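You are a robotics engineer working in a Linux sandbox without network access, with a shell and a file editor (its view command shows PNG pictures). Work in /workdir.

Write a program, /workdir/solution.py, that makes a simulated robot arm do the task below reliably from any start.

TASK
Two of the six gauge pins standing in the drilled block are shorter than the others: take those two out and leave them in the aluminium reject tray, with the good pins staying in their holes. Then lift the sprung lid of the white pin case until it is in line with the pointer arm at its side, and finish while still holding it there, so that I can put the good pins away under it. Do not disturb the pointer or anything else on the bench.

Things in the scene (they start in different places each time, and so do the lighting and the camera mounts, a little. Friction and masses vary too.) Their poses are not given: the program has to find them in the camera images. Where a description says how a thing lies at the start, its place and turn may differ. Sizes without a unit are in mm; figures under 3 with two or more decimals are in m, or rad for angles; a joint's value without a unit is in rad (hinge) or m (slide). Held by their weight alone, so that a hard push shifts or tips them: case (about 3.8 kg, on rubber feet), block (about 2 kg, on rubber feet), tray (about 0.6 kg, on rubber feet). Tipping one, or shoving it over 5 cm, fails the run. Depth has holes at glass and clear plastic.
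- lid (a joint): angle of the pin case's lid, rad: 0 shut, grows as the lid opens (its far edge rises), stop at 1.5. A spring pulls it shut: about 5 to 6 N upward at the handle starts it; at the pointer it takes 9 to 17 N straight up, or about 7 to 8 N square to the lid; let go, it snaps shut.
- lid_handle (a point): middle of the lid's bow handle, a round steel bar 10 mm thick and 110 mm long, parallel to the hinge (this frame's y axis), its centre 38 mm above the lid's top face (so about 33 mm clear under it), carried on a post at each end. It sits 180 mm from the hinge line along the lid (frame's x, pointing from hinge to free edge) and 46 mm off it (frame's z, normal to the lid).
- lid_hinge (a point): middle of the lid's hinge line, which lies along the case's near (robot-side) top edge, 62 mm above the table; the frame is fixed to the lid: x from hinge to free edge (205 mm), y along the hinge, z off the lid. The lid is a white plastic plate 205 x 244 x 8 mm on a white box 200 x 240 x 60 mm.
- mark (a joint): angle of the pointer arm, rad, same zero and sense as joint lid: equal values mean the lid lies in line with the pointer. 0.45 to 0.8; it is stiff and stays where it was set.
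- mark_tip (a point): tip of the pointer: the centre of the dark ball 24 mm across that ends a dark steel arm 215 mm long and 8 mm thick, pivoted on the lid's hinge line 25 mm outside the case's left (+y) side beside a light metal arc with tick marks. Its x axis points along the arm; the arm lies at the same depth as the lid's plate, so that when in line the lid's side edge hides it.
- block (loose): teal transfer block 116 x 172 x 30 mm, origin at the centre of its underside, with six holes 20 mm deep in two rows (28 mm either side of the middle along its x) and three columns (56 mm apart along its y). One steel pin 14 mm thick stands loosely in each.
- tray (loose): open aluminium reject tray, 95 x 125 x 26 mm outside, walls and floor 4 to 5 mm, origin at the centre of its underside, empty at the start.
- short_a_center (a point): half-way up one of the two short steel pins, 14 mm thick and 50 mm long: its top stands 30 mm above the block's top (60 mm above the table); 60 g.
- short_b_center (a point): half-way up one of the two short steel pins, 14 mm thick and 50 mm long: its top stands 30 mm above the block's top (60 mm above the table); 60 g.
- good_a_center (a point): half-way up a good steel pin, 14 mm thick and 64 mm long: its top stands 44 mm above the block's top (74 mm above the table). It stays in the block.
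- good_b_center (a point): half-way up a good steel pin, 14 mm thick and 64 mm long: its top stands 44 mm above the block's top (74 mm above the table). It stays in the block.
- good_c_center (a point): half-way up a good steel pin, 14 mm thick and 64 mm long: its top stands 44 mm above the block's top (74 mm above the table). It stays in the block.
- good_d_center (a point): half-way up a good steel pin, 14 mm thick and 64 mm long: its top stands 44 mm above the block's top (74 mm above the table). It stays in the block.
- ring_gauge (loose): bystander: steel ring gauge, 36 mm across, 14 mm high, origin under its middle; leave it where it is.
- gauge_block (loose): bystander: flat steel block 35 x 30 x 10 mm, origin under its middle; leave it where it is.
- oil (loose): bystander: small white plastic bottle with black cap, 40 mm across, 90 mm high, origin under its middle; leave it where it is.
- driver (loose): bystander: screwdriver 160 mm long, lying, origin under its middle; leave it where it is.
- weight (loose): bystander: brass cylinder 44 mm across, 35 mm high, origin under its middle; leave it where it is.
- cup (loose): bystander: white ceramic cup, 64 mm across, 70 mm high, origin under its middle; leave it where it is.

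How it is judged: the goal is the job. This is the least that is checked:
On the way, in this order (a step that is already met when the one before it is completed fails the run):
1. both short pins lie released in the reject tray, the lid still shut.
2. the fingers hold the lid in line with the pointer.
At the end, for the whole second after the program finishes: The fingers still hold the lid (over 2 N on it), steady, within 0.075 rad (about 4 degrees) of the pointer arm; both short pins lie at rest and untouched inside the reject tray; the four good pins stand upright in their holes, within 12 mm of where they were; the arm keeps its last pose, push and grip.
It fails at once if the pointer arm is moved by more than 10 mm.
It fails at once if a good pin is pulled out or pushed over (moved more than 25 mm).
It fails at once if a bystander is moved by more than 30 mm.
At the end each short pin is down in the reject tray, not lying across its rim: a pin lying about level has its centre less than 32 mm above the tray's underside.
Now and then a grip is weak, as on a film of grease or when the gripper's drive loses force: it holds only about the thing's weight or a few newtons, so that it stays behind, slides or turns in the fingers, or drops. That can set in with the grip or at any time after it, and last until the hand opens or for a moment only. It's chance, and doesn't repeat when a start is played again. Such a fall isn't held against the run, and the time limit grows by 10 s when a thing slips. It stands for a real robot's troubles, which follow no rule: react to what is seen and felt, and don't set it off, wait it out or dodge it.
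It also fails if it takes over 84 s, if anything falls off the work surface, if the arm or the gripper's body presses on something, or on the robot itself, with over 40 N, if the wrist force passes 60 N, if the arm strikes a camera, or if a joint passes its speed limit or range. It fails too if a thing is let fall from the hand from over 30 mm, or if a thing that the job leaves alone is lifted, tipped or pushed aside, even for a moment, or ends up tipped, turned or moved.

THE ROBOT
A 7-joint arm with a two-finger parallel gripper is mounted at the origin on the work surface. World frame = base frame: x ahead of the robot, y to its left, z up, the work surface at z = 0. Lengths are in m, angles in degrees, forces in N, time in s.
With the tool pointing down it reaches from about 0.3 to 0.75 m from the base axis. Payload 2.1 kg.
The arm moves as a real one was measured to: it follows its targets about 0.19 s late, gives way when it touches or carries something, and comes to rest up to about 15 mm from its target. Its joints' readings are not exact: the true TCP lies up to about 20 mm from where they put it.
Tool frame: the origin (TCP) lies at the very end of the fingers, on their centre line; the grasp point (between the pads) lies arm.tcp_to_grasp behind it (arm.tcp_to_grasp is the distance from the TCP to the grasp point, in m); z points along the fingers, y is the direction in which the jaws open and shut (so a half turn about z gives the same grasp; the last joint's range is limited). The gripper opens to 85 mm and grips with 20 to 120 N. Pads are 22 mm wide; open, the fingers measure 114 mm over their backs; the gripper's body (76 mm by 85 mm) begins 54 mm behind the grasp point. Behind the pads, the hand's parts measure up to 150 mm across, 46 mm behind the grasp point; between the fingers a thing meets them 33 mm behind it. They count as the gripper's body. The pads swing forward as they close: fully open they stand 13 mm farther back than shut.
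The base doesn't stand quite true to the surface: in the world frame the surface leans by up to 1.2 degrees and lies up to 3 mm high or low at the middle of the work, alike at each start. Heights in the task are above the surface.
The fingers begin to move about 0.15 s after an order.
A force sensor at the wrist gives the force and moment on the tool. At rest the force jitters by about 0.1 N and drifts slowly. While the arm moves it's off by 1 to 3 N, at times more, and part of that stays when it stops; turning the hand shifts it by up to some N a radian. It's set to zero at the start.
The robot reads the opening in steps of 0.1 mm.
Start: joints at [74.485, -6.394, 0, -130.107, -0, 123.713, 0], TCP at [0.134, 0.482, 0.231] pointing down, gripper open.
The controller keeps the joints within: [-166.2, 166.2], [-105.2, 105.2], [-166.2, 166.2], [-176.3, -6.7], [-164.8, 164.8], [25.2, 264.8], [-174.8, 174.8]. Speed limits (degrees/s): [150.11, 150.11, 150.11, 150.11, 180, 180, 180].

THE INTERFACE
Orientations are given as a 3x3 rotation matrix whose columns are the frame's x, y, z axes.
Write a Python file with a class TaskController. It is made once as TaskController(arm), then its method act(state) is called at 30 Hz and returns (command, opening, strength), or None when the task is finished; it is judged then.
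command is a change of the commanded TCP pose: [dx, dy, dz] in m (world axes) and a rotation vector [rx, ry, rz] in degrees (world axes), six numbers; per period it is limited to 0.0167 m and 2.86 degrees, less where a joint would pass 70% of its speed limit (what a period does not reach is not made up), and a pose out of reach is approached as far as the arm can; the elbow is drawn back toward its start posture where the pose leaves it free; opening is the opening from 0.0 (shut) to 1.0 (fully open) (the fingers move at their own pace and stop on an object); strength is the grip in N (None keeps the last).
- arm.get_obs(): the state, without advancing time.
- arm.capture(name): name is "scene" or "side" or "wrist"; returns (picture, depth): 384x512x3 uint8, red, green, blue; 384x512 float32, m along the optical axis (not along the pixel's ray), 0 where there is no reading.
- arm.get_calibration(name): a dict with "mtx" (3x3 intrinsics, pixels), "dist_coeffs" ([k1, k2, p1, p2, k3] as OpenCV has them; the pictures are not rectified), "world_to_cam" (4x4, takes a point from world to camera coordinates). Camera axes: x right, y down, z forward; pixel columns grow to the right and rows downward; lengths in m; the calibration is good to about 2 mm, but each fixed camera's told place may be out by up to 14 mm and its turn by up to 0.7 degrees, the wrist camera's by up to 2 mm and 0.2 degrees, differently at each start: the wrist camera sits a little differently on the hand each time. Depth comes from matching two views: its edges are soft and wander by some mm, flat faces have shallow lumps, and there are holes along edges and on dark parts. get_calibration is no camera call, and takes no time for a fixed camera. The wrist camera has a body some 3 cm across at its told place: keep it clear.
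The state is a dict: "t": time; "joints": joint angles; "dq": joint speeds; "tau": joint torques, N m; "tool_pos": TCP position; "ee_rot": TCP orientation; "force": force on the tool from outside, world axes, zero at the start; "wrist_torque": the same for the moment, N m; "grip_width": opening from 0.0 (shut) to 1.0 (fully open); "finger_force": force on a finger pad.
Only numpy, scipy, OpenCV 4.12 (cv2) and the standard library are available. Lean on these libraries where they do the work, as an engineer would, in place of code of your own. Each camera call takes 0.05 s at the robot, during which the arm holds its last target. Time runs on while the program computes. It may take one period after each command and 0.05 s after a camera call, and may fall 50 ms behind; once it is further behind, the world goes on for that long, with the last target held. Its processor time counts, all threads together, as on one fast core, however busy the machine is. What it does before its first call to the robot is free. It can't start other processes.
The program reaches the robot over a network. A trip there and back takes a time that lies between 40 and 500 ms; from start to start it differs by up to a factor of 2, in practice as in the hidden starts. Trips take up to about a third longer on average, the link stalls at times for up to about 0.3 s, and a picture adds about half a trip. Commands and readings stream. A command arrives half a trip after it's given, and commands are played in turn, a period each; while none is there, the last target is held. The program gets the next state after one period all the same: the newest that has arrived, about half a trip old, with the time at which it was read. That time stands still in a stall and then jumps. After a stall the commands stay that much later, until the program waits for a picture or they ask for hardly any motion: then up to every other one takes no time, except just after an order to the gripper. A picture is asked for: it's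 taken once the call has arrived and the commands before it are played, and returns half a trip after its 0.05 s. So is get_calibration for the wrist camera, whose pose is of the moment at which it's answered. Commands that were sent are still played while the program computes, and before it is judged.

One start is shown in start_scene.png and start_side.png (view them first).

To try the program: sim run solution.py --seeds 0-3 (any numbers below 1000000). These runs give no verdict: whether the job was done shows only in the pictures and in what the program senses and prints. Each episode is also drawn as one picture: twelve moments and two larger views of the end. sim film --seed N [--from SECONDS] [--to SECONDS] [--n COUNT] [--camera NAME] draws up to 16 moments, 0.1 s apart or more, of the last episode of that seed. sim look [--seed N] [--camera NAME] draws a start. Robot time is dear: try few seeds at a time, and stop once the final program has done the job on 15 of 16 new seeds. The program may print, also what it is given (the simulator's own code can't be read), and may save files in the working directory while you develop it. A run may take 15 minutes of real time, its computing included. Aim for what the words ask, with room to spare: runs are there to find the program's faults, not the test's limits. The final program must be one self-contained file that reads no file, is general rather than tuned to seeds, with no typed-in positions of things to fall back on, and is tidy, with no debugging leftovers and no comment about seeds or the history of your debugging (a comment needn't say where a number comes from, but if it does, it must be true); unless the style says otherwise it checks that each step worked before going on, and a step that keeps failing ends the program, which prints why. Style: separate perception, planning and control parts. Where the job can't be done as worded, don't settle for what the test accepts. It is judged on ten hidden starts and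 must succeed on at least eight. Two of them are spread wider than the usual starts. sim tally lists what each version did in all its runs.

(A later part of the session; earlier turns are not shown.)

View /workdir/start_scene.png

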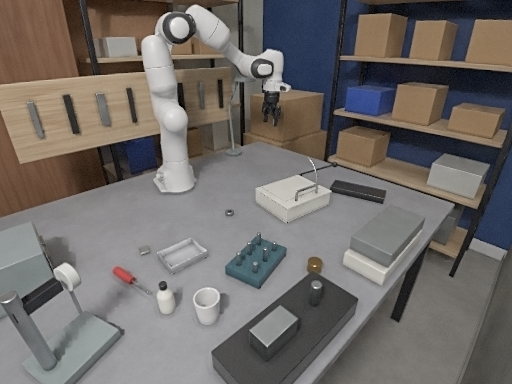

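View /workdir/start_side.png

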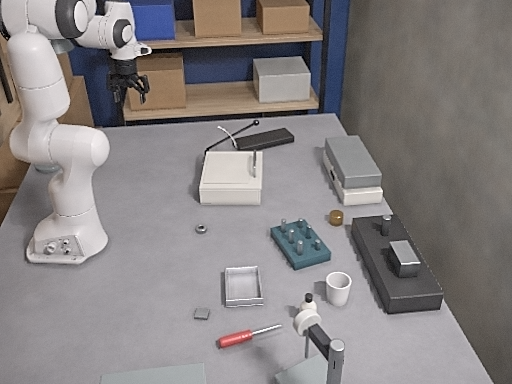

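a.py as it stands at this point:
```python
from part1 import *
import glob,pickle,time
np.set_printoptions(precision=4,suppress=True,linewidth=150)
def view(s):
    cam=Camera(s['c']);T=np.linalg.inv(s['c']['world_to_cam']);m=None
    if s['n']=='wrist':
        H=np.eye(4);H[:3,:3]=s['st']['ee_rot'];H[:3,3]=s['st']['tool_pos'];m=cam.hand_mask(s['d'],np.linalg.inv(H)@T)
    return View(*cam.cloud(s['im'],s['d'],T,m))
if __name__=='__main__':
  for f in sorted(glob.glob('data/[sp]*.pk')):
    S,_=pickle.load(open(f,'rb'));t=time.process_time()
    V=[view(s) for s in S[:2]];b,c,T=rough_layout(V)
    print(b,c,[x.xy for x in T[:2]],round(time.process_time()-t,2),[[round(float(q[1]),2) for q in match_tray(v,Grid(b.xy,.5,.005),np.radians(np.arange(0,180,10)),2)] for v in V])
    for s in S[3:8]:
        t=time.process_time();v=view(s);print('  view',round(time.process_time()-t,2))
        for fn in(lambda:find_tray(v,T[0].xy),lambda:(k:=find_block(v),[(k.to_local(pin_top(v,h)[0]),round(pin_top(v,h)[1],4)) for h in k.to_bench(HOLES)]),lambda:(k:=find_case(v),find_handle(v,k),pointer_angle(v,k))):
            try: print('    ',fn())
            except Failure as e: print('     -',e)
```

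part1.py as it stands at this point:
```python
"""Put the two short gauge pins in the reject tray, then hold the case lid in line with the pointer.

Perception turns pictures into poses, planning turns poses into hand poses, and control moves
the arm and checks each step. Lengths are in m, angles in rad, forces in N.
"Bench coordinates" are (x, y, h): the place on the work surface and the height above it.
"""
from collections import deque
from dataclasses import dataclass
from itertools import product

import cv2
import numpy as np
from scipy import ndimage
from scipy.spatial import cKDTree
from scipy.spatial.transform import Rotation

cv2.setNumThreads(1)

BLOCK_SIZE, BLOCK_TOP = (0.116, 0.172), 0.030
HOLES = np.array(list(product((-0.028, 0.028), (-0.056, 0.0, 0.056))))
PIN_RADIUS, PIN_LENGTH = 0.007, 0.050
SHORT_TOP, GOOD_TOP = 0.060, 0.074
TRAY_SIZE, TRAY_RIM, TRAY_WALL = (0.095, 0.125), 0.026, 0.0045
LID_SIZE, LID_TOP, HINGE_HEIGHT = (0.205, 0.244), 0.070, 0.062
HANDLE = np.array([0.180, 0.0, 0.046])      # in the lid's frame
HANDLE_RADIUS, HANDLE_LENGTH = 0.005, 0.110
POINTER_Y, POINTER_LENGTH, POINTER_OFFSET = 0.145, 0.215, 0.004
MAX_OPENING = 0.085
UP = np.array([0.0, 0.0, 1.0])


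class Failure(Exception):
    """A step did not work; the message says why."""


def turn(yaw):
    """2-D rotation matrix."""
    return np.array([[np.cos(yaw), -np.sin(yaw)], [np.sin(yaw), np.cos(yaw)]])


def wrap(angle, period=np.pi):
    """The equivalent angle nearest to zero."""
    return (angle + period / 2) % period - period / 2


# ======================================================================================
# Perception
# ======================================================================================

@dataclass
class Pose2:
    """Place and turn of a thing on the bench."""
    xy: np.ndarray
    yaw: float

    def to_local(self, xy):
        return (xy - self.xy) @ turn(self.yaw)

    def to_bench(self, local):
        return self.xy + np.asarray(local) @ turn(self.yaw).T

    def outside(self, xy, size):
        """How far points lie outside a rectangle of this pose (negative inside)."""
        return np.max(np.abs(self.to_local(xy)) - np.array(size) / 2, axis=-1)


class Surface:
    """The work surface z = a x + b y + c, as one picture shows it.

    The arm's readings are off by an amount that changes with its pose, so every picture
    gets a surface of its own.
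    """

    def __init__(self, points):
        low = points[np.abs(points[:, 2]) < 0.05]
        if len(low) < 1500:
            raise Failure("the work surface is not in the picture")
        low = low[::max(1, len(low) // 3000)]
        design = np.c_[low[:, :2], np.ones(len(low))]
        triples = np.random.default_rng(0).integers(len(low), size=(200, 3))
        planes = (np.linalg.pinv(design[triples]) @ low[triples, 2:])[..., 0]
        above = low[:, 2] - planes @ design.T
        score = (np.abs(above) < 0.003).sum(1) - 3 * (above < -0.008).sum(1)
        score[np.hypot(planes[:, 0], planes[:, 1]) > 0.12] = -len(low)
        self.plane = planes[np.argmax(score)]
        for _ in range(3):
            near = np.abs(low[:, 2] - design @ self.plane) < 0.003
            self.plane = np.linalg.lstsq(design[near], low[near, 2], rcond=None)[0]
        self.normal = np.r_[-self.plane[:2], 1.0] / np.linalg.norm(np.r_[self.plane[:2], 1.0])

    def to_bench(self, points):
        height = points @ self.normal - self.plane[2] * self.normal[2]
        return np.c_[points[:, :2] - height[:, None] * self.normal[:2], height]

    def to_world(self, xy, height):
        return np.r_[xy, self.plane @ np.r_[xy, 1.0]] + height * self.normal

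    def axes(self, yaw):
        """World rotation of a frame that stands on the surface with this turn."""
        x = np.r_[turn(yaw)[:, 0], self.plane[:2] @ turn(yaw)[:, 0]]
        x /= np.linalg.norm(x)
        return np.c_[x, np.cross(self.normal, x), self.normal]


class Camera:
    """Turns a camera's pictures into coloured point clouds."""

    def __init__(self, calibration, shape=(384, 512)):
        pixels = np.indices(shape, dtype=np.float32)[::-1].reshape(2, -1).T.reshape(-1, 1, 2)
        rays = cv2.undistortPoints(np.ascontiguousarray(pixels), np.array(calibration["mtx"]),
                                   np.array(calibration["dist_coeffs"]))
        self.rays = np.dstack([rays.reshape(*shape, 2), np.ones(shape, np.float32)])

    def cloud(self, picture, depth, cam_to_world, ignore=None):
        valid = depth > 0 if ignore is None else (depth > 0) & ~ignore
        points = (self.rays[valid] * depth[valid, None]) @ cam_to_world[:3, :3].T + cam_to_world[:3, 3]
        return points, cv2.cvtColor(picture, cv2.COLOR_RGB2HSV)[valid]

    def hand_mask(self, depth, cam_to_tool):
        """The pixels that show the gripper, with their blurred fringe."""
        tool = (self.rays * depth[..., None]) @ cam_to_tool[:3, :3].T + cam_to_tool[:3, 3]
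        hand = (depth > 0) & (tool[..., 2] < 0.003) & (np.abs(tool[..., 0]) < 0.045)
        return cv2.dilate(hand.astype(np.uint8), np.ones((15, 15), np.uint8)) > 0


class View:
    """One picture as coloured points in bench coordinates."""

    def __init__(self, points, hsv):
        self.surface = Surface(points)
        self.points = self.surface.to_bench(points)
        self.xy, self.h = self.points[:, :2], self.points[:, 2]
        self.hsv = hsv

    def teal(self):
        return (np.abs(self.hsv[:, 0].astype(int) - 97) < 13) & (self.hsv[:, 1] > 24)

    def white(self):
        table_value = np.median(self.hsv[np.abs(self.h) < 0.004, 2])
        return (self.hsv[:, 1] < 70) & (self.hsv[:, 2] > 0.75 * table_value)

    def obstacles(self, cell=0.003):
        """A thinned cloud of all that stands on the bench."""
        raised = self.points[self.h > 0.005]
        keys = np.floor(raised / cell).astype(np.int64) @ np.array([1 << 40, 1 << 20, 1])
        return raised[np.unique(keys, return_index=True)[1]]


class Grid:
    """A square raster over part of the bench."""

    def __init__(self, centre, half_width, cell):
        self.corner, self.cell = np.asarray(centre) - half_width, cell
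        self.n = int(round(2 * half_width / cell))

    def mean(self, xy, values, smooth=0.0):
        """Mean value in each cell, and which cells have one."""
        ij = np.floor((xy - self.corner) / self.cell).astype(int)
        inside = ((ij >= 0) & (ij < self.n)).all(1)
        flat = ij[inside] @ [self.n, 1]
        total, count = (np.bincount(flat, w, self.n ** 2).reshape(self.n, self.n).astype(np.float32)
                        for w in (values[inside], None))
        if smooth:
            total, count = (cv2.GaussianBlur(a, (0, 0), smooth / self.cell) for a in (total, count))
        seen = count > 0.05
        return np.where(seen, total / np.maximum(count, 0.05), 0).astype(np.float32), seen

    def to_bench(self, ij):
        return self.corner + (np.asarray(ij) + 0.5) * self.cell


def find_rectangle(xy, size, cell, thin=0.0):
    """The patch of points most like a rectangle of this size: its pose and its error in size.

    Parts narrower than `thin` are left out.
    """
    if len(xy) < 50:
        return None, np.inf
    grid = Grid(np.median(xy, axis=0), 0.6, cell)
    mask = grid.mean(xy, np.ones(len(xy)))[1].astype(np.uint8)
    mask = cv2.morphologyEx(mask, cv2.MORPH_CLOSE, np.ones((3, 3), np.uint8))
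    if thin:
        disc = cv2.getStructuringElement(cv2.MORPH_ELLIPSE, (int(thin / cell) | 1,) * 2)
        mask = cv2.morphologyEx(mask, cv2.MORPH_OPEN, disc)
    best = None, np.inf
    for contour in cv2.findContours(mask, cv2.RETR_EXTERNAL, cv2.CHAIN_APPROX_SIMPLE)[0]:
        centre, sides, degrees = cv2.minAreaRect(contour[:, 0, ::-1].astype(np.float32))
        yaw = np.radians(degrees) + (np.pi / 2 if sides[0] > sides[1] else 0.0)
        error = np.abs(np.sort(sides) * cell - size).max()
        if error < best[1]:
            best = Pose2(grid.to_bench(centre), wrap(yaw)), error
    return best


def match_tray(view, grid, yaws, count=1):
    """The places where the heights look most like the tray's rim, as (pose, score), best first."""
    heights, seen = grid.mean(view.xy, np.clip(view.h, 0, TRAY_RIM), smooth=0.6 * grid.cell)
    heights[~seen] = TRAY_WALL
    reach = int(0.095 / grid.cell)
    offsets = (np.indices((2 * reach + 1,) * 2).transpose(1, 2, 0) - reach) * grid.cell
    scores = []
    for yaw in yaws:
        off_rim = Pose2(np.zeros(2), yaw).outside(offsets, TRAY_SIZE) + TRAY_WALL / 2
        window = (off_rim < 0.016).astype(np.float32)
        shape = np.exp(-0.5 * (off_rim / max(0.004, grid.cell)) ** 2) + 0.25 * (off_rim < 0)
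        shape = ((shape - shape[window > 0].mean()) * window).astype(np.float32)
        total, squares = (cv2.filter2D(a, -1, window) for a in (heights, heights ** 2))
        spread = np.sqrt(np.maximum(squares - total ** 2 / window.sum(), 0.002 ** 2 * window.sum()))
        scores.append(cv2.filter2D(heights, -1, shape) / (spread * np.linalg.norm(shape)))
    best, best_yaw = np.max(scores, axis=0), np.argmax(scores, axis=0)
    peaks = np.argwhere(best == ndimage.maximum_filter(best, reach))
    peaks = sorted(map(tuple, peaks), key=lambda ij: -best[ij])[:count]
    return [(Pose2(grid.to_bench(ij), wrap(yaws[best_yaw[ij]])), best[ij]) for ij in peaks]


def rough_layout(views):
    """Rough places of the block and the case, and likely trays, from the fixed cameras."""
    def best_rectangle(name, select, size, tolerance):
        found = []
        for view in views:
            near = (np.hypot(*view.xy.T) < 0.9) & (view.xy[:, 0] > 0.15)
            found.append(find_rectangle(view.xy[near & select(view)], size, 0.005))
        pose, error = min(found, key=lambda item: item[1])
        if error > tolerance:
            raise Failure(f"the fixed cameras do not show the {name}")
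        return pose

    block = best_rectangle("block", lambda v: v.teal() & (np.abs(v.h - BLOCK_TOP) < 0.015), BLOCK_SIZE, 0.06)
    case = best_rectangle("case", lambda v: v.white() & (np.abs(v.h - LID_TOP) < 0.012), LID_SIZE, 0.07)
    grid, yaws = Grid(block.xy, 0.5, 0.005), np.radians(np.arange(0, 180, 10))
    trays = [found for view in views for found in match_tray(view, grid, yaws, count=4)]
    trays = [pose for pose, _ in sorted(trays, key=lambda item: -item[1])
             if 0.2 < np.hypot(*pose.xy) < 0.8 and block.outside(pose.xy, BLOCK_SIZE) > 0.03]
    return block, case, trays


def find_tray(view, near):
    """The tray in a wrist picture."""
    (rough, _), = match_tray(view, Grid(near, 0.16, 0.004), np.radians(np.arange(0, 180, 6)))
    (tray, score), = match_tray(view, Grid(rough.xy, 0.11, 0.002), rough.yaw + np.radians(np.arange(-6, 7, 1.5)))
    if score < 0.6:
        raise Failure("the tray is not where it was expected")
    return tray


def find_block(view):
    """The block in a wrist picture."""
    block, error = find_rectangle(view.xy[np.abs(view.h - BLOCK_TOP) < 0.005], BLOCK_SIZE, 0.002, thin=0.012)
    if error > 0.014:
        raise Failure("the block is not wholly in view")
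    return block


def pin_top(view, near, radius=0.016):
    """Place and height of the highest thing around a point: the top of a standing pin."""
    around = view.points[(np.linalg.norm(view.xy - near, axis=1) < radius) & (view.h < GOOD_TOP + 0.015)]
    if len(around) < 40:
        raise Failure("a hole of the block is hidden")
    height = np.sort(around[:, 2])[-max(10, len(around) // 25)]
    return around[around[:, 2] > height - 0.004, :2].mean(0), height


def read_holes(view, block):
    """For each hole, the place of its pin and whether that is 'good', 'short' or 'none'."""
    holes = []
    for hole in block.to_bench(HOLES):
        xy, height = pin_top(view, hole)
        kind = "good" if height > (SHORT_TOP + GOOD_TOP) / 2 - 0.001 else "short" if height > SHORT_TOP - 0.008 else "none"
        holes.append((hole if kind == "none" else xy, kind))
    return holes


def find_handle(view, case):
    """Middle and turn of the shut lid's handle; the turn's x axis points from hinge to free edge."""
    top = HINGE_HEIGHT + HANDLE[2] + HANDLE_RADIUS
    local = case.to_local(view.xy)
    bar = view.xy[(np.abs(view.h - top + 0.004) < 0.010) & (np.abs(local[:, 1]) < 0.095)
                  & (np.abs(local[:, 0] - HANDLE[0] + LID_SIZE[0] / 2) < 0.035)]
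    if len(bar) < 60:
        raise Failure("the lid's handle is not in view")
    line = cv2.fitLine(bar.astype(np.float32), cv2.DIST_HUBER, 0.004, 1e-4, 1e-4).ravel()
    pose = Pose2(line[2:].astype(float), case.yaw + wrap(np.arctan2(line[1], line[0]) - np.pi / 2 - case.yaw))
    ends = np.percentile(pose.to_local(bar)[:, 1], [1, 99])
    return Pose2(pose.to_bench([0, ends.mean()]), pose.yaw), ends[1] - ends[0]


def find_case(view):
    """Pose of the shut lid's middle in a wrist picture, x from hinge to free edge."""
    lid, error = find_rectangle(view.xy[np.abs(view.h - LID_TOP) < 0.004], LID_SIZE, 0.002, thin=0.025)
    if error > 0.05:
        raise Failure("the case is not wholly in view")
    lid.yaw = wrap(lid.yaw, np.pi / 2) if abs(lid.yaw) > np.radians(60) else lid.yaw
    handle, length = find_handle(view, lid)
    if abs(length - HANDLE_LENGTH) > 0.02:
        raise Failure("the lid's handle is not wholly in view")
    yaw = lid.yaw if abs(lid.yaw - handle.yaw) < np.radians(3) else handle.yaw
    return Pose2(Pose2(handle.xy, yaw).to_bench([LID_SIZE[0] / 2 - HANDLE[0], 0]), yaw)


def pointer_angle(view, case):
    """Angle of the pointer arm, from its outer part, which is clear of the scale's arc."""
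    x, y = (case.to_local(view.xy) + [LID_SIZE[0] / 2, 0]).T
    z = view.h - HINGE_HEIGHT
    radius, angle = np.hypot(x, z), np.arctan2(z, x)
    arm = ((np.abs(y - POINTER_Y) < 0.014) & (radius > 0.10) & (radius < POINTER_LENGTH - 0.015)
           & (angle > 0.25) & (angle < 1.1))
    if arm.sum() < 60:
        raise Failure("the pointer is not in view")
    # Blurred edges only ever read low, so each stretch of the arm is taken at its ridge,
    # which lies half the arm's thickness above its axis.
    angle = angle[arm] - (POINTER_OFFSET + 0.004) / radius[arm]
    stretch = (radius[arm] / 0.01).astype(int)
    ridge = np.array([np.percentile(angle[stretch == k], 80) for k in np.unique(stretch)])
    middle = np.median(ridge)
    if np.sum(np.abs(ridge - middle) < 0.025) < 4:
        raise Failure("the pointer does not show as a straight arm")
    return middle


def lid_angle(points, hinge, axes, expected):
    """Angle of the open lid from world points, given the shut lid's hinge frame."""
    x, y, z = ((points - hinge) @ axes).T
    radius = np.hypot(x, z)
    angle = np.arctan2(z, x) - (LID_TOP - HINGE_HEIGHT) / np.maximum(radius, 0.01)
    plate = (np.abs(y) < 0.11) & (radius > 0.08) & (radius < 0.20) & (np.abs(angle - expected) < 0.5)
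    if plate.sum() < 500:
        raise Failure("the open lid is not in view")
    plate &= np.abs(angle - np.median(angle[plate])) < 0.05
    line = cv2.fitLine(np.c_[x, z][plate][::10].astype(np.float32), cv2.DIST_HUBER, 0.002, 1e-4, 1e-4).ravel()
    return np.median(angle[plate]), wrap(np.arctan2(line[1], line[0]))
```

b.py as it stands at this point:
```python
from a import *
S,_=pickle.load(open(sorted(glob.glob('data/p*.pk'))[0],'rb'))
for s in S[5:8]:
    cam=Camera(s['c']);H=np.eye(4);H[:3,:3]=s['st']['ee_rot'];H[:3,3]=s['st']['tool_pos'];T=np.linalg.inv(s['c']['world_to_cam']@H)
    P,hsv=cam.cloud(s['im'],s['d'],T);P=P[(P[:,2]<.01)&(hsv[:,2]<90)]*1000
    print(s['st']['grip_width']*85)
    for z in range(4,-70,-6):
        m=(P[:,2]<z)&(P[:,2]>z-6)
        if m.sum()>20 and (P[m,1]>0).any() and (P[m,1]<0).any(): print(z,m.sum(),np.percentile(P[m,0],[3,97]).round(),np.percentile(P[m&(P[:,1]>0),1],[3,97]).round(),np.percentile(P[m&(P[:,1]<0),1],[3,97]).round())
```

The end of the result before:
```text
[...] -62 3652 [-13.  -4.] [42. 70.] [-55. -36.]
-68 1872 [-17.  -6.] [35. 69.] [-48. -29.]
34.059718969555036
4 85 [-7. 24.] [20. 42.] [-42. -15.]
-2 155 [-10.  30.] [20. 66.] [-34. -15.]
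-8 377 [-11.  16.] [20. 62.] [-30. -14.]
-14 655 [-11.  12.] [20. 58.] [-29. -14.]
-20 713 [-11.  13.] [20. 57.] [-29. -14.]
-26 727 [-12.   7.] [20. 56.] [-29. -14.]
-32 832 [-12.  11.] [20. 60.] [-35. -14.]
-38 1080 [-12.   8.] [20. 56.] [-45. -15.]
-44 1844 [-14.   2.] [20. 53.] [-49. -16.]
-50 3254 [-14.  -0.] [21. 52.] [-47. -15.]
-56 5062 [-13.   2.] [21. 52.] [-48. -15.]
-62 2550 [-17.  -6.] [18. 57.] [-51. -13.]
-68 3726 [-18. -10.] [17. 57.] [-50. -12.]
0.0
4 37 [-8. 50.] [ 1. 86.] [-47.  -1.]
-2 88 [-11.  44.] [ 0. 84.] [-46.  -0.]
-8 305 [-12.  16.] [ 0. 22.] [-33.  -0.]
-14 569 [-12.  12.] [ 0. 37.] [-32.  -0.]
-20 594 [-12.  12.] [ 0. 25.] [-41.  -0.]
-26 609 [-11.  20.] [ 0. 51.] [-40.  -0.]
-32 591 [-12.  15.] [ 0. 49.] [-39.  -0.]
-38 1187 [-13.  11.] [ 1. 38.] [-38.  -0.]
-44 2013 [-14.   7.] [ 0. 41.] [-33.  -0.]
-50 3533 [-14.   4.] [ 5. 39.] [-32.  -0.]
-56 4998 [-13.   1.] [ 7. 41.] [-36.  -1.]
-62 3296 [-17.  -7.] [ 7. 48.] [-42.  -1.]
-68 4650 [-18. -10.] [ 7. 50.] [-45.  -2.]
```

```bash
cd /workdir; python3 - <<'E'
s=open('part1.py').read()
a=s.index("    def cloud(self"); b=s.index("class Grid:")
s=s[:a]+'''    def points(self, depth, cam_to_frame):
        return (self.rays * depth[..., None]) @ cam_to_frame[:3, :3].T + cam_to_frame[:3, 3]

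    def view(self, picture, depth, cam_to_world, cam_to_tool=None):
        """The picture as a View; with `cam_to_tool`, the gripper is cut out of it."""
        valid = depth > 0
        filled = np.where(valid, depth, cv2.medianBlur(depth, 5))
        smooth = cv2.GaussianBlur(filled, (0, 0), 1.0)
        slope = np.hypot(*np.gradient(smooth)) * self.focal / np.maximum(smooth, 0.01)
        if cam_to_tool is not None:
            tool = self.points(depth, cam_to_tool)
            hand = valid & (tool[..., 2] < 0.003) & (np.abs(tool[..., 0]) < 0.045)
            valid &= cv2.dilate(hand.astype(np.uint8), np.ones((15, 15), np.uint8)) == 0
        hsv = cv2.cvtColor(picture, cv2.COLOR_RGB2HSV)
        return View(self.points(depth, cam_to_world)[valid], hsv[valid], slope[valid] < 2.5)

    def jaw_offset(self, depth, cam_to_tool):
        """Where along the tool's y axis the middle of the open jaws appears: the mount's error."""
        x, y, z = self.points(depth, cam_to_tool)[depth > 0].T
        pads = (np.abs(x) < 0.012) & (z > -0.050) & (z < -0.022) & (np.abs(np.abs(y) - MAX_OPENING / 2) < 0.008)
        left, right = y[pads & (y > 0)], y[pads & (y < 0)]
        if min(len(left), len(right)) < 100:
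            return 0.0
        return (np.percentile(left, 30) + np.percentile(right, 70)) / 2


class View:
    """One picture as coloured points in bench coordinates.

    `solid` marks the points on real faces, as against those that depth smears behind edges.
    """

    def __init__(self, points, hsv, solid):
        self.surface = Surface(points)
        self.points = self.surface.to_bench(points)
        self.xy, self.h = self.points[:, :2], self.points[:, 2]
        self.hsv, self.solid = hsv, solid

    def teal(self):
        return (np.abs(self.hsv[:, 0].astype(int) - 97) < 13) & (self.hsv[:, 1] > 24)

    def white(self):
        table_value = np.median(self.hsv[np.abs(self.h) < 0.004, 2])
        return (self.hsv[:, 1] < 70) & (self.hsv[:, 2] > 0.75 * table_value)

    def raised(self, cell=0.002):
        """A thinned cloud of all that stands on the bench."""
        raised = self.points[self.solid & (self.h > 0.005)]
        keys = np.floor(raised / cell).astype(np.int64) @ np.array([1 << 40, 1 << 20, 1])
        return raised[np.unique(keys, return_index=True)[1]]


'''+s[b:]
s=s.replace("""np.ones(shape, np.float32)])
""","""np.ones(shape, np.float32)])
        self.focal = calibration["mtx"][0][0]
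""")
a=s.index("def find_case(view)"); b=s.index("def pointer_angle")
s=s[:a]+'''def find_case(view):
    """Pose of the shut lid's middle in a wrist picture, x from hinge to free edge."""
    case, error = find_rectangle(view.xy[np.abs(view.h - LID_TOP) < 0.004], LID_SIZE, 0.002, thin=0.025)
    if error > 0.012:
        raise Failure("the case is not wholly in view")
    if case.xy @ turn(case.yaw)[:, 0] < 0:
        case.yaw = wrap(case.yaw + np.pi, 2 * np.pi)
    return case


'''+s[b:]
a=s.index("def find_handle(view"); b=s.index("def find_case")
s=s[:a]+'''def find_handle(view, case):
    """The shut lid's pose, corrected across the handle by where a close picture shows the bar."""
    x, y = case.to_local(view.xy).T
    x = x - (HANDLE[0] - LID_SIZE[0] / 2)
    top = HINGE_HEIGHT + HANDLE[2] + HANDLE_RADIUS
    bar = view.solid & (np.abs(view.h - top + 0.002) < 0.007) & (np.abs(x) < 0.025) & (np.abs(y) < 0.030)
    if bar.sum() < 60:
        raise Failure("the lid's handle is not in view")
    return Pose2(case.to_bench([np.median(x[bar]), 0]), case.yaw)


'''+s[b:]
s=s.replace("(radius > 0.10) & (radius < POINTER_LENGTH - 0.015)","(radius > 0.12) & (radius < POINTER_LENGTH - 0.015)")
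s=s.replace("""    arm = ((np.abs(y""","""    arm = (view.solid & (np.abs(y""")
s=s.replace("HANDLE_RADIUS, HANDLE_LENGTH = 0.005, 0.110","HANDLE_RADIUS = 0.005")
s=s.replace("def read_holes","""def read_holes""")
s=s.replace('''def find_handle(view''','''@dataclass
class Pin:
    """A short pin: its middle in bench coordinates, and the turn of its axis unless it stands."""
    centre: np.ndarray
    yaw: float | None = None
    rise: float = 0.0       # of a lying pin's axis, per unit of length


def standing_pin(xy, top):
    return Pin(np.r_[xy, top - PIN_LENGTH / 2])


def new_things(view, known):
    """Clusters of points that were not on the bench when `known`, a k-d tree, was taken."""
    points = view.raised()
    points = points[(points[:, 2] > 0.009) & (points[:, 2] < 0.09)]
    points = points[np.isinf(known.query(points, distance_upper_bound=0.0055)[0])]
    if len(points) < 2:
        return []
    pairs = cKDTree(points).query_pairs(0.0045, output_type="ndarray")
    links = coo_matrix((np.ones(len(pairs)), tuple(pairs.T)), shape=(len(points),) * 2)
    labels = connected_components(links, directed=False)[1]
    return [points[labels == label] for label in np.flatnonzero(np.bincount(labels) >= 20)]


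def as_pin(cluster):
    """The pin that a cluster of points shows, or None if its shape is not a pin's."""
    middle = cluster.mean(0)
    axes = np.linalg.svd(cluster - middle, full_matrices=False)[2]
    low, high = np.percentile((cluster - middle) @ axes.T, [1, 99], axis=0)
    length, width, _ = high - low
    top = np.percentile(cluster[:, 2], 95)
    cap = cluster[cluster[:, 2] > top - 0.004]
    if top > PIN_LENGTH - 0.005 and width < 0.022 and (length < 0.022 or abs(axes[0, 2]) > 0.9):
        return standing_pin(cap[:, :2].mean(0), top)
    if 0.032 < length < 0.064 and 0.006 < width < 0.021:
        centre = middle + axes[0] * (low[0] + high[0]) / 2 - UP * 0.7 * PIN_RADIUS
        return Pin(centre, np.arctan2(axes[0, 1], axes[0, 0]), axes[0, 2])
    return None


def loose_pins(view, known, tray):
    """How many pins are down in the tray, and the loose pins that are anywhere else."""
    count, strays = 0, []
    for cluster in new_things(view, known):
        pin = as_pin(cluster)
        inside = np.percentile(tray.outside(cluster[:, :2], TRAY_SIZE), 95) < 0.0
        if inside and pin is not None:
            count += 1
        elif inside:        # pins that touch each other: count them by the area they cover
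            area = len(np.unique(np.floor(cluster[:, :2] / 0.002), axis=0)) * 0.002 ** 2
            count += int(area / (2 * PIN_RADIUS * PIN_LENGTH) + 0.65)
        elif pin is not None:
            strays.append(pin)
    return count, strays


def find_handle(view''')
s=s.replace("from scipy.spatial import","from scipy.sparse import coo_matrix\nfrom scipy.sparse.csgraph import connected_components\nfrom scipy.spatial import")
open('part1.py','w').write(s)
E
cat > part2.py <<'E'

# ======================================================================================
# Planning
# ======================================================================================

CARRY_HEIGHT = 0.130        # fingertips; a pin held by its very top still clears the good pins
HOVER_HEIGHT = 0.105        # fingertips; clears the pins and the tallest bystander
PIN_BITE = 0.023            # length of a standing pin between the pads
HANDLE_BITE = 0.021         # from the fingertips to the bar's axis
LOOK_REACH = 0.68


@dataclass
class Grasp:
    """Fingertip place in bench coordinates, turn of the hand's x axis, and opening to come with."""
    xy: np.ndarray
    height: float
    yaw: float
    opening: float
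    width: float            # expected between the shut jaws
    below: float            # how far the pin reaches below the fingertips
    clearance: float = 0.0


def hand_down(surface, yaw):
    """Tool rotation with the fingers square to the surface and the tool's x axis at this turn."""
    return surface.axes(yaw) * [1, -1, -1]


def bearing(xy):
    return np.arctan2(xy[1], xy[0])


def facing_out(yaw, xy):
    """Of the two equal turns of the hand, the one that keeps the last joint near its middle."""
    return bearing(xy) + wrap(yaw - bearing(xy))


def look_pose(surface, cam_to_tool, xy, height, yaw, distance):
    """Tool pose that puts a point in the part of the wrist picture that the fingers leave free."""
    ray = cam_to_tool[:3, :3] @ [0.0, -0.13, 1.0]
    target_in_tool = cam_to_tool[:3, 3] + distance * ray / np.linalg.norm(ray)
    target, rot = surface.to_world(xy, height), hand_down(surface, yaw)
    outward = np.r_[xy, 0.0] / np.linalg.norm(xy)
    excess = max(0.0, (target - rot @ target_in_tool) @ outward - LOOK_REACH)
    rot = Rotation.from_rotvec(np.cross(outward, UP) * excess / target_in_tool[2]).as_matrix() @ rot
    return target - rot @ target_in_tool, rot


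def hand_clearance(obstacles, xy, height, yaw, opening):
    """Least distance between obstacle points and the hand as it comes straight down to a place."""
    if len(obstacles) < 3:
        return np.inf
    half = opening / 2
    x, y = np.abs(Pose2(xy, yaw).to_local(obstacles[:, :2])).T
    z = obstacles[:, 2] - height
    # Half width in x, inner and outer y, and lowest point above the fingertips.
    boxes = ((0.011, half, half + 0.009, 0.0), (0.012, half, half + 0.0145, 0.018),
             (0.015, half, half + 0.033, 0.038), (0.020, 0.0, 0.075, 0.062), (0.040, 0.0, 0.045, 0.072))
    gaps = [np.linalg.norm(np.maximum([x - wide, np.maximum(inner - y, y - outer), low - z], 0), axis=0)
            for wide, inner, outer, low in boxes]
    return np.partition(np.min(gaps, axis=0), 2)[2]


def grasp_options(pin):
    """Ways to take hold of a pin, each with a penalty (m of clearance) for being awkward."""
    xy, height = pin.centre[:2], pin.centre[2]
    if pin.yaw is None:
        for swing in np.radians(np.arange(-90, 90, 15)):
            yield Grasp(xy, height + PIN_LENGTH / 2 - PIN_BITE, bearing(xy) + swing, 0.036,
                        2 * PIN_RADIUS, PIN_LENGTH - PIN_BITE), 0.002 * abs(swing)
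        return
    along, across = turn(pin.yaw).T
    tips = height - PIN_RADIUS + 0.003
    for shift, opening in product((0, -0.008, 0.008, -0.016, 0.016), (0.034, 0.026, 0.020)):
        yield Grasp(xy + shift * along, tips + shift * pin.rise, facing_out(pin.yaw, xy), opening,
                    2 * PIN_RADIUS, 0.003), 0.2 * abs(shift) + 0.3 * (0.034 - opening)
    for shift in (0, -0.004, 0.004, -0.007, 0.007):     # by its ends, where it lies along a wall
        yield Grasp(xy + shift * across, tips, facing_out(pin.yaw + np.pi / 2, xy), 0.064,
                    PIN_LENGTH, 0.003), 0.005 + 0.2 * abs(shift)


def plan_grasp(pin, obstacles):
    """The grasp that keeps the hand best clear of everything but the pin."""
    offsets = obstacles - pin.centre
    axis = UP if pin.yaw is None else np.r_[turn(pin.yaw)[:, 0] * np.sqrt(1 - pin.rise ** 2), pin.rise]
    along = np.clip(offsets @ axis, -PIN_LENGTH / 2 + 0.004, PIN_LENGTH / 2 - 0.004)
    others = np.linalg.norm(offsets - along[:, None] * axis, axis=1) > PIN_RADIUS + 0.004
    support = max(0.0, pin.centre[2] - PIN_RADIUS) + 0.004 if pin.yaw is not None else BLOCK_TOP + 0.004
    floor = np.abs(obstacles[:, 2] - support + 0.004) < 0.004 if abs(pin.rise) < 0.1 else False
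    obstacles = obstacles[others & ~floor & (np.linalg.norm(offsets[:, :2], axis=1) < 0.10)]
    options = list(grasp_options(pin))
    for grasp, _ in options:
        grasp.clearance = hand_clearance(obstacles, grasp.xy, grasp.height, grasp.yaw, grasp.opening)
    return max(options, key=lambda option: min(option[0].clearance, 0.012) - option[1])[0]


def plan_drop(tray, contents):
    """Place and turn of the hand for setting a pin down in the tray, away from what is in it."""
    spots = tray.to_bench([(0.0, -0.024), (0.0, 0.024), (-0.012, -0.024), (0.012, -0.024),
                           (-0.012, 0.024), (0.012, 0.024)])
    room = np.full(len(spots), 0.03)
    if len(contents):
        room = np.minimum(room, cKDTree(contents[:, :2]).query(spots)[0])
    return spots[np.argmax(room)], facing_out(tray.yaw + np.pi / 2, tray.xy)


class LidArc:
    """The circle on which the handle moves, in the world frame."""

    def __init__(self, surface, case):
        self.axes = surface.axes(case.yaw)
        self.hinge = surface.to_world(case.to_bench([-LID_SIZE[0] / 2, 0]), HINGE_HEIGHT)
        # The wrist camera, on the tool's -x side, stays on the side away from the pointer.
        self.rot = hand_down(surface, case.yaw + np.pi / 2)

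    def arm(self, angle):
        return self.axes @ Rotation.from_rotvec([0, -angle, 0]).apply(HANDLE)

    def tcp(self, angle):
        return self.hinge + self.arm(angle) + HANDLE_BITE * self.rot[:, 2]

    def radial(self, angle):
        return self.arm(angle) / np.linalg.norm(HANDLE)

    def tangent(self, angle):
        return np.cross(self.radial(angle), self.axes[:, 1])

    def angle_at(self, tcp):
        x, _, z = (tcp - HANDLE_BITE * self.rot[:, 2] - self.hinge) @ self.axes
        return np.arctan2(z, x) - np.arctan2(HANDLE[2], HANDLE[0])


# ======================================================================================
# Control
# ======================================================================================

PERIOD = 1 / 30
PIN_GRIP, HANDLE_GRIP = 40.0, 60.0


class Servo:
    """Moves the arm along reference paths. Its methods are generators: one yield, one period.

    Friction leaves the arm off its target, so a slowly integrated trim is added to the reference.
    """

    LAG = 8                 # periods from a command to the reading that shows it
    TRIM_GAIN = 2.2         # 1/s

    def __init__(self, state):
        self.state = state
        self.pos, self.rot = np.array(state["tool_pos"]), np.array(state["ee_rot"])
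        self.sent_pos, self.sent_rot = self.pos.copy(), self.rot.copy()
        self.trim = np.zeros(3)
        self.history = deque([self.pos.copy()] * (self.LAG + 2), maxlen=self.LAG + 2)
        self.forces = deque([np.array(state["force"])], maxlen=4)
        self.opening, self.strength = MAX_OPENING, PIN_GRIP
        self.fresh = True

    def observe(self, state):
        self.fresh = state["t"] > self.state["t"]
        self.state = state
        self.forces.append(np.array(state["force"]))

    def command(self):
        self.history.append(self.pos.copy())
        step = limited(self.pos + self.trim - self.sent_pos, 0.016)
        swing = limited(Rotation.from_matrix(self.rot @ self.sent_rot.T).as_rotvec(), np.radians(2.7))
        self.sent_pos = self.sent_pos + step
        self.sent_rot = Rotation.from_rotvec(swing).as_matrix() @ self.sent_rot
        return np.r_[step, np.degrees(swing)], self.opening / MAX_OPENING, self.strength

    @property
    def tcp(self):
        return np.array(self.state["tool_pos"])

    @property
    def force(self):
        return np.mean(self.forces, axis=0)

    @property
    def width(self):
        return self.state["grip_width"] * MAX_OPENING

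    def update_trim(self):
        """Integrate the error, leaving out the part along a moving path, which is mostly lag."""
        error = self.history[1] - self.tcp
        velocity = (self.history[2] - self.history[0]) / (2 * PERIOD)
        speed = np.linalg.norm(velocity)
        if speed > 0.004:
            error -= velocity * (error @ velocity) / speed ** 2
        if self.fresh and speed < 0.15:
            self.trim = limited(self.trim + self.TRIM_GAIN * PERIOD * error, 0.03)

    def wait(self, seconds):
        for _ in range(round(seconds / PERIOD)):
            yield

    def move(self, pos, rot=None, speed=0.30, trim=True, stop=None):
        """Go straight to a pose at this mean speed. Returns True if `stop()` cut the move short."""
        start, start_rot = self.pos.copy(), self.rot
        swing = Rotation.from_matrix((start_rot if rot is None else rot) @ start_rot.T).as_rotvec()
        distance = np.linalg.norm(pos - start)
        duration = max(distance / speed, np.linalg.norm(swing) / 0.9, np.sqrt(6 * distance / 1.4), 0.1)
        for share in eased(duration):
            self.pos = start + share * (pos - start)
            self.rot = Rotation.from_rotvec(share * swing).as_matrix() @ start_rot
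            if trim:
                self.update_trim()
            yield
            if stop and stop():
                return True
        return False

    def settle(self, tolerance, timeout=1.5, stop=None):
        """Wait until the arm rests within `tolerance` of the reference. Returns as `move` does."""
        recent = deque(maxlen=4)
        for tick in range(round(timeout / PERIOD)):
            self.update_trim()
            yield
            if stop and stop():
                return True
            if self.fresh:
                recent.append(self.tcp)
            if (tick >= self.LAG and len(recent) == 4 and np.linalg.norm(recent[-1] - recent[0]) < 0.0012
                    and np.linalg.norm(self.tcp - self.pos) < tolerance):
                break
        return False

    def halt(self):
        """Take the reference back to where the arm is."""
        self.pos = self.tcp
        self.history.extend([self.pos.copy()] * len(self.history))

    def grip(self, opening, strength=None):
        """Order an opening and wait until the fingers have stopped."""
        self.opening, self.strength = opening, strength or self.strength
        start, recent = self.width, deque(maxlen=4)
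        for tick in range(45):
            yield
            if self.fresh:
                recent.append(self.width)
            moved = abs(self.width - start) > 0.002 or tick > 20
            if moved and len(recent) == 4 and np.ptp(recent) < 0.0003:
                return

    def pushed(self, direction, limit):
        """A stop condition: the force along `direction` has grown by `limit` since now."""
        before = self.force
        return lambda: (self.force - before) @ direction > limit


def limited(vector, length):
    return vector * min(1.0, length / max(np.linalg.norm(vector), 1e-9))


def eased(duration):
    """Shares of a move, one per period, that start and end at rest."""
    u = np.linspace(0, 1, int(np.ceil(duration / PERIOD)) + 1)[1:]
    return u * u * (3 - 2 * u)


class Job:
    """The steps of the task, each checked before the next."""

    def __init__(self, arm, servo):
        self.arm, self.servo = arm, servo

    def run(self):
        yield from self.survey()
        yield from self.clear_short_pins()
        yield from self.hold_lid_at_pointer()

    def retry(self, what, step, tries):
        """Run `step(attempt)` until it works."""
        for attempt in range(tries):
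            try:
                return (yield from step(attempt))
            except Failure as failure:
                reason = failure
                self.say(f"{what}: {reason}")
        raise Failure(f"could not {what} in {tries} tries ({reason})")

    def say(self, text):
        print(f"[{self.servo.state['t']:5.1f} s] {text}")

    # ---- looking ----

    def tool_to_world(self):
        state, pose = self.arm.get_obs(), np.eye(4)
        pose[:3, :3], pose[:3, 3] = state["ee_rot"], state["tool_pos"]
        return pose

    def fixed_view(self, name):
        calibration = self.arm.get_calibration(name)
        return Camera(calibration).view(*self.arm.capture(name), np.linalg.inv(calibration["world_to_cam"]))

    def set_up_wrist_camera(self):
        calibration = self.arm.get_calibration("wrist")
        self.wrist = Camera(calibration)
        self.cam_to_tool = np.linalg.inv(np.array(calibration["world_to_cam"]) @ self.tool_to_world())
        self.cam_to_tool[1, 3] -= self.wrist.jaw_offset(self.arm.capture("wrist")[1], self.cam_to_tool)

    def wrist_view(self):
        picture, depth = self.arm.capture("wrist")
        view = self.wrist.view(picture, depth, self.tool_to_world() @ self.cam_to_tool, self.cam_to_tool)
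        self.surface = view.surface
        return view

    def look_at(self, xy, height, yaw, distance):
        yield from self.servo.move(*look_pose(self.surface, self.cam_to_tool, xy, height, yaw, distance))
        yield from self.servo.settle(0.02)
        return self.wrist_view()

    def rise_to(self, height, **options):
        """Go straight up, if the fingertips are below this height."""
        gap = height - self.surface.to_bench(self.servo.pos[None])[0, 2]
        if gap > 0.003:
            return (yield from self.servo.move(self.servo.pos + gap * self.surface.normal, **options))
        return False

    def survey(self):
        """Find everything roughly with the fixed cameras, then exactly with the wrist camera."""
        self.set_up_wrist_camera()
        views = [self.fixed_view(name) for name in ("scene", "side")]
        self.surface = views[0].surface
        block, case, trays = rough_layout(views)
        clouds = []

        def case_step(attempt):
            view = yield from self.look_at(case.to_bench([0.01, 0.04]), 0.10, case.yaw, 0.43 + 0.05 * attempt)
            self.case = find_case(view)
            self.mark = pointer_angle(view, self.case)
            clouds.append(view.raised())

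        def block_step(attempt):
            view = yield from self.look_at(block.xy, BLOCK_TOP, block.yaw, 0.34 + 0.05 * attempt)
            self.block = find_block(view)
            holes = read_holes(view, self.block)
            kinds = [kind for _, kind in holes]
            if (kinds.count("short"), kinds.count("good")) != (2, 4):
                raise Failure(f"the holes read as {kinds}")
            self.good_holes = [kind == "good" for kind in kinds]
            self.todo = [standing_pin(xy, SHORT_TOP) for xy, kind in holes if kind == "short"]
            clouds.append(view.raised())
            return view

        def tray_step(attempt):
            near = trays[attempt].xy
            view = yield from self.look_at(near, TRAY_RIM, bearing(near) / 2, 0.34)
            self.tray = find_tray(view, near)
            self.tray_surface = view.surface
            clouds.append(view.raised())

        yield from self.rise_to(0.29)
        yield from self.retry("find the case and its pointer", case_step, 3)
        yield from self.retry("find the tray", tray_step, min(4, len(trays)))
        yield from self.retry("find the short pins", block_step, 3)
        self.obstacles = np.vstack(clouds)
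        self.known = cKDTree(self.obstacles)
        self.say(f"found everything; the pointer stands at {self.mark:.3f} rad")

    # ---- the pins ----

    def clear_short_pins(self):
        self.contents, in_tray = np.empty((0, 3)), 0
        for _ in range(7):
            if not self.todo:
                self.todo = yield from self.search_for_pins()
            pin = self.todo.pop(0)
            try:
                grasp = yield from self.pick(pin)
                yield from self.place(grasp)
            except Failure as failure:
                self.say(f"moving a pin: {failure}")
                self.todo = []
                yield from self.rise_to(HOVER_HEIGHT)
                continue
            before, (in_tray, strays) = in_tray, (yield from self.check_tray())
            self.say(f"{in_tray} pin(s) in the tray")
            if in_tray >= 2 and not strays:
                return
            if in_tray <= before:
                self.todo = strays
        raise Failure("the short pins keep missing the tray")

    def check_tray(self):
        view = yield from self.look_at(self.tray.xy, TRAY_RIM, bearing(self.tray.xy) / 2, 0.29)
        things = new_things(view, self.known)
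        self.contents = np.vstack([np.empty((0, 3))] + things)
        return loose_pins(view, self.known, self.tray)

    def search_for_pins(self):
        view = yield from self.look_at(self.block.xy, BLOCK_TOP, self.block.yaw, 0.34)
        pins = loose_pins(view, self.known, self.tray)[1]
        pins += [standing_pin(xy, SHORT_TOP) for xy, kind in read_holes(view, self.block) if kind == "short"]
        if not pins:
            raise Failure("a short pin is lost")
        return pins

    def pick(self, pin):
        """Take a pin and lift it to the carrying height."""
        servo = self.servo
        grasp = plan_grasp(pin, self.obstacles)
        servo.opening = grasp.opening
        yield from servo.move(self.surface.to_world(grasp.xy, HOVER_HEIGHT), hand_down(self.surface, grasp.yaw))
        yield from servo.settle(0.004, timeout=0.8)
        view = self.wrist_view()
        xy, top = pin_top(view, pin.centre[:2])
        self.say(f"pin moved {np.round((xy - pin.centre[:2]) * 1000, 1)} top {top:.4f} clearance {grasp.clearance:.4f}")
        if abs(top - pin.centre[2] - PIN_LENGTH / 2) > 0.006:
            raise Failure("the pin is not what it seemed from afar")
        grasp.xy = xy
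        up = self.surface.normal
        target = self.surface.to_world(grasp.xy, grasp.height)
        yield from servo.move(target + 0.040 * up, hand_down(self.surface, grasp.yaw), speed=0.08)
        yield from servo.settle(0.003, timeout=0.8)
        blocked = servo.pushed(up, 7.0)
        if (yield from servo.move(target, speed=0.05, stop=blocked)) or (yield from servo.settle(0.0015, stop=blocked)):
            servo.halt()
            raise Failure("the fingers met something on the way down")
        yield from servo.grip(0.0, PIN_GRIP)
        if abs(servo.width - grasp.width) > 0.005:
            width = servo.width
            yield from servo.grip(grasp.opening)
            raise Failure(f"the jaws shut to {width * 1000:.1f} mm")
        yield from self.rise_to(CARRY_HEIGHT, speed=0.10, trim=False)
        return grasp

    def place(self, grasp):
        """Set the held pin down on the tray's floor and let go."""
        servo, surface = self.servo, self.tray_surface
        dropped = lambda: servo.width < 0.006
        xy, yaw = plan_drop(self.tray, self.contents)
        yield from servo.wait(0.15)
        if dropped() or (yield from servo.move(surface.to_world(xy, CARRY_HEIGHT), hand_down(surface, yaw), stop=dropped)):
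            raise Failure("it slipped out of the fingers")
        yield from servo.move(surface.to_world(xy, TRAY_WALL + PIN_LENGTH + 0.012), speed=0.12)
        yield from servo.settle(0.004, timeout=0.6)
        touched = servo.pushed(surface.normal, 3.5)
        if ((yield from servo.move(surface.to_world(xy, TRAY_WALL + grasp.below - 0.001), speed=0.035, stop=touched))
                or (yield from servo.settle(0.002, timeout=0.8, stop=touched))):
            servo.halt()
            yield from servo.wait(0.2)
        yield from servo.grip(grasp.width + 0.016)
        yield from self.rise_to(0.085, speed=0.12)

    # ---- the lid ----

    def hold_lid_at_pointer(self):
        yield from self.retry("hold the lid at the pointer", self.lift_lid, 4)

    def lift_lid(self, attempt):
        servo = self.servo
        arc = LidArc(self.surface, self.case)
        servo.opening = 0.040
        yield from self.rise_to(0.15)
        yield from servo.move(arc.tcp(0) + 0.075 * arc.axes[:, 2], arc.rot)
        yield from servo.settle(0.004, timeout=0.8)
        view = self.wrist_view()
        case = find_handle(view, self.case)
        self.say(f"handle moved {np.round((case.xy - self.case.xy) * 1000, 1)}")
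        arc = LidArc(self.surface, case)
        up = arc.axes[:, 2]
        yield from servo.move(arc.tcp(0) + 0.035 * up, arc.rot, speed=0.08)
        yield from servo.settle(0.003, timeout=0.8)
        blocked = servo.pushed(up, 7.0)
        if (yield from servo.move(arc.tcp(0), speed=0.05, stop=blocked)) or (yield from servo.settle(0.002, stop=blocked)):
            servo.halt()
            raise Failure("the fingers met something on the way down")
        free = servo.force
        yield from servo.grip(0.0, HANDLE_GRIP)
        for share in eased(3.0):
            servo.pos = arc.tcp(share * self.mark)
            yield
        for k in range(3):
            yield from servo.wait(0.7)
            depth = self.arm.capture("wrist")[1]
            points = self.wrist.points(depth, self.tool_to_world() @ self.cam_to_tool)[depth > 0]
            seen = lid_angle(points, arc.hinge, arc.axes, self.mark)
            self.say(f"lid {seen} kin {arc.angle_at(servo.tcp):.3f} F {(servo.force - free) @ np.c_[arc.radial(self.mark), arc.tangent(self.mark), arc.axes[:, 1]]}")
            servo.pos = arc.tcp(arc.angle_at(servo.pos) + self.mark - seen[0])


class TaskController:
    def __init__(self, arm):
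        self.arm, self.servo, self.steps = arm, None, None

    def act(self, state):
        if self.servo is None:
            self.servo = Servo(state)
            self.steps = Job(self.arm, self.servo).run()
        self.servo.observe(state)
        try:
            next(self.steps)
        except StopIteration:
            return None
        except Failure as failure:
            print(f"Giving up: {failure}")
            return None
        return self.servo.command()
E
cat > logwrap.py <<'E'

import pickle,time,os,traceback
_TC=TaskController
class _Arm:
    def __init__(s,arm): s.arm=arm; s.shots=[]; s.tcp_to_grasp=arm.tcp_to_grasp; s.cal={}
    def get_obs(s): return s.arm.get_obs()
    def get_calibration(s,n):
        s.cal[n]=s.arm.get_calibration(n)
        if n=='wrist':
            o=s.arm.get_obs();H=np.eye(4);H[:3,:3]=o['ee_rot'];H[:3,3]=o['tool_pos'];s.t2c=s.cal[n]['world_to_cam']@H
        return s.cal[n]
    def capture(s,n):
        im,d=s.arm.capture(n);o=s.arm.get_obs();c=dict(s.cal[n])
        if n=='wrist':
            H=np.eye(4);H[:3,:3]=o['ee_rot'];H[:3,3]=o['tool_pos'];c['world_to_cam']=s.t2c@np.linalg.inv(H)
        s.shots.append(dict(n=n,im=im,d=d,c=c,st=dict(o)));return im,d
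class TaskController:
    def __init__(s,arm): s.a=_Arm(arm); s.c=_TC(s.a); s.log=[]; s.f=f'data/r{time.time():.0f}_{os.getpid()}.pk'; s.saved=False
    def act(s,st):
        try: r=s.c.act(st)
        except Exception: print(traceback.format_exc()); r=None
        v=s.c.servo; s.log.append((dict(st),v.pos.copy(),v.trim.copy(),v.rot.copy(),v.opening))
        if r is None or st['t']>82:
            if r is None: s.a.capture('side'); s.a.capture('scene')
            pickle.dump((s.a.shots,s.log),open(s.f,'wb')); print(s.f); return None
        return r
E
cat > mk.sh <<'E'
cat part1.py part2.py > solution.py; cat solution.py logwrap.py > dev.py
E
sh mk.sh; cat > a.py <<'E'
from solution import *
import glob,pickle,time,sys
np.set_printoptions(precision=4,suppress=True,linewidth=170)
def c2t(s):
    H=np.eye(4);H[:3,:3]=s['st']['ee_rot'];H[:3,3]=s['st']['tool_pos'];return np.linalg.inv(s['c']['world_to_cam']@H)
def view(s):
    return Camera(s['c']).view(s['im'],s['d'],np.linalg.inv(s['c']['world_to_cam']),c2t(s) if s['n']=='wrist' else None)
if __name__=='__main__':
  for f in sorted(glob.glob('data/p*.pk')):
    S,_=pickle.load(open(f,'rb'))
    print([Camera(s['c']).jaw_offset(s['d'],c2t(s)) for s in S[2:6]])
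    v=view(S[3]);c=find_case(v);print(c,pointer_angle(v,c))
    V=[view(s) for s in S[3:8]];k=cKDTree(np.vstack([v.raised() for v in V[:2]]))
    for v in V[2:]: print(len(v.raised()),[(len(c),c.mean(0),as_pin(c)) for c in new_things(v,k)])
E
OMP_NUM_THREADS=1 python3 a.py && sim run dev.py --seeds 0-1
```

```text
[np.float64(0.0024755123092995573), np.float64(0.0024759073231886593), np.float64(0.002415323521944495), np.float64(0.0023931721970804065)]
Pose2(xy=array([0.5783, 0.128 ]), yaw=np.float64(0.15160548841407495)) 0.7165613900475275
10196 [(26, array([ 0.3876, -0.2318,  0.0141]), None), (30, array([ 0.5287, -0.1536,  0.0291]), None), (30, array([ 0.5374, -0.2328,  0.0484]), Pin(centre=array([ 0.5383, -0.2322,  0.0338]), yaw=None, rise=0.0)), (27, array([ 0.5833, -0.1572,  0.0298]), None), (325, array([ 0.5911, -0.2358,  0.0426]), None), (43, array([ 0.6084, -0.2707,  0.0299]), None)]
5670 [(30, array([0.4762, 0.0309, 0.0572]), Pin(centre=array([0.4761, 0.0311, 0.0342]), yaw=None, rise=0.0)), (549, array([0.4863, 0.0303, 0.0199]), None), (141, array([ 0.5055, -0.2973,  0.0164]), Pin(centre=array([ 0.5054, -0.2999,  0.0116]), yaw=np.float64(-1.617566934530955), rise=np.float64(0.034636637840946866)))]
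9597 [(62, array([0.4795, 0.0815, 0.0331]), None), (20, array([0.4794, 0.0148, 0.0565]), Pin(centre=array([0.4794, 0.0147, 0.0337]), yaw=None, rise=0.0)), (721, array([0.4884, 0.018 , 0.0287]), None), (436, array([ 0.5076, -0.2564,  0.0153]), None), (35, array([ 0.5468, -0.3222,  0.0301]), None)]
[np.float64(0.0002794282150651063), np.float64(0.00032548113573608803), np.float64(0.00038350733139258866), np.float64(0.00030301825505515273)]
Pose2(xy=array([0.4901, 0.3078]), yaw=np.float64(-0.1869793417119725)) 0.6985826605683636
10397 [(21, array([ 0.5956, -0.0634,  0.0444]), Pin(centre=array([ 0.5954, -0.0613,  0.0255]), yaw=None, rise=0.0))]
4796 [(81, array([0.4975, 0.0508, 0.015 ]), None), (28, array([0.5032, 0.005 , 0.0132]), None), (31, array([ 0.5167, -0.0919,  0.0146]), None), (26, array([ 0.539 , -0.0736,  0.047 ]), Pin(centre=array([ 0.5393, -0.0735,  0.0252]), yaw=None, rise=0.0))]
5848 [(331, array([ 0.5059, -0.0027,  0.0158]), None)]
seed 0: ran (40.96 s, 0.54 s of it while the program computed)
  peaks (forces smoothed over 0.04 s; joint_speed as a share of its limit): {'wrist_N': 4.5, 'joint_speed': 0.43}
  printed:
    [  8.1 s] found everything; the pointer stands at 0.690 rad
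    [  9.9 s] pin moved [-1.2  0.7] top 0.0605 clearance 0.0115
    [ 22.0 s] 1 pin(s) in the tray
    [ 24.0 s] pin moved [-1.1  2.2] top 0.0605 clearance 0.0086
    [ 37.3 s] 2 pin(s) in the tray
    Giving up: a short pin is lost
    data/r1799221003_4249.pk
seed 1: ran (34.73 s, 0.68 s of it while the program computed)
  peaks (forces smoothed over 0.04 s; joint_speed as a share of its limit): {'wrist_N': 4.18, 'joint_speed': 0.43}
  printed:
    [  7.4 s] found everything; the pointer stands at 0.705 rad
    [  8.9 s] pin moved [-1.1  5. ] top 0.0603 clearance 0.0127
    [ 18.8 s] 1 pin(s) in the tray
    [ 20.7 s] pin moved [0.2 5.5] top 0.0602 clearance 0.0188
    [ 31.1 s] 2 pin(s) in the tray
    Giving up: a short pin is lost
    data/r1799221003_4250.pk
seed 0 drawn, picture: /workdir/pics/film_16_0.png
seed 1 drawn, picture: /workdir/pics/film_16_1.png
2 run
```

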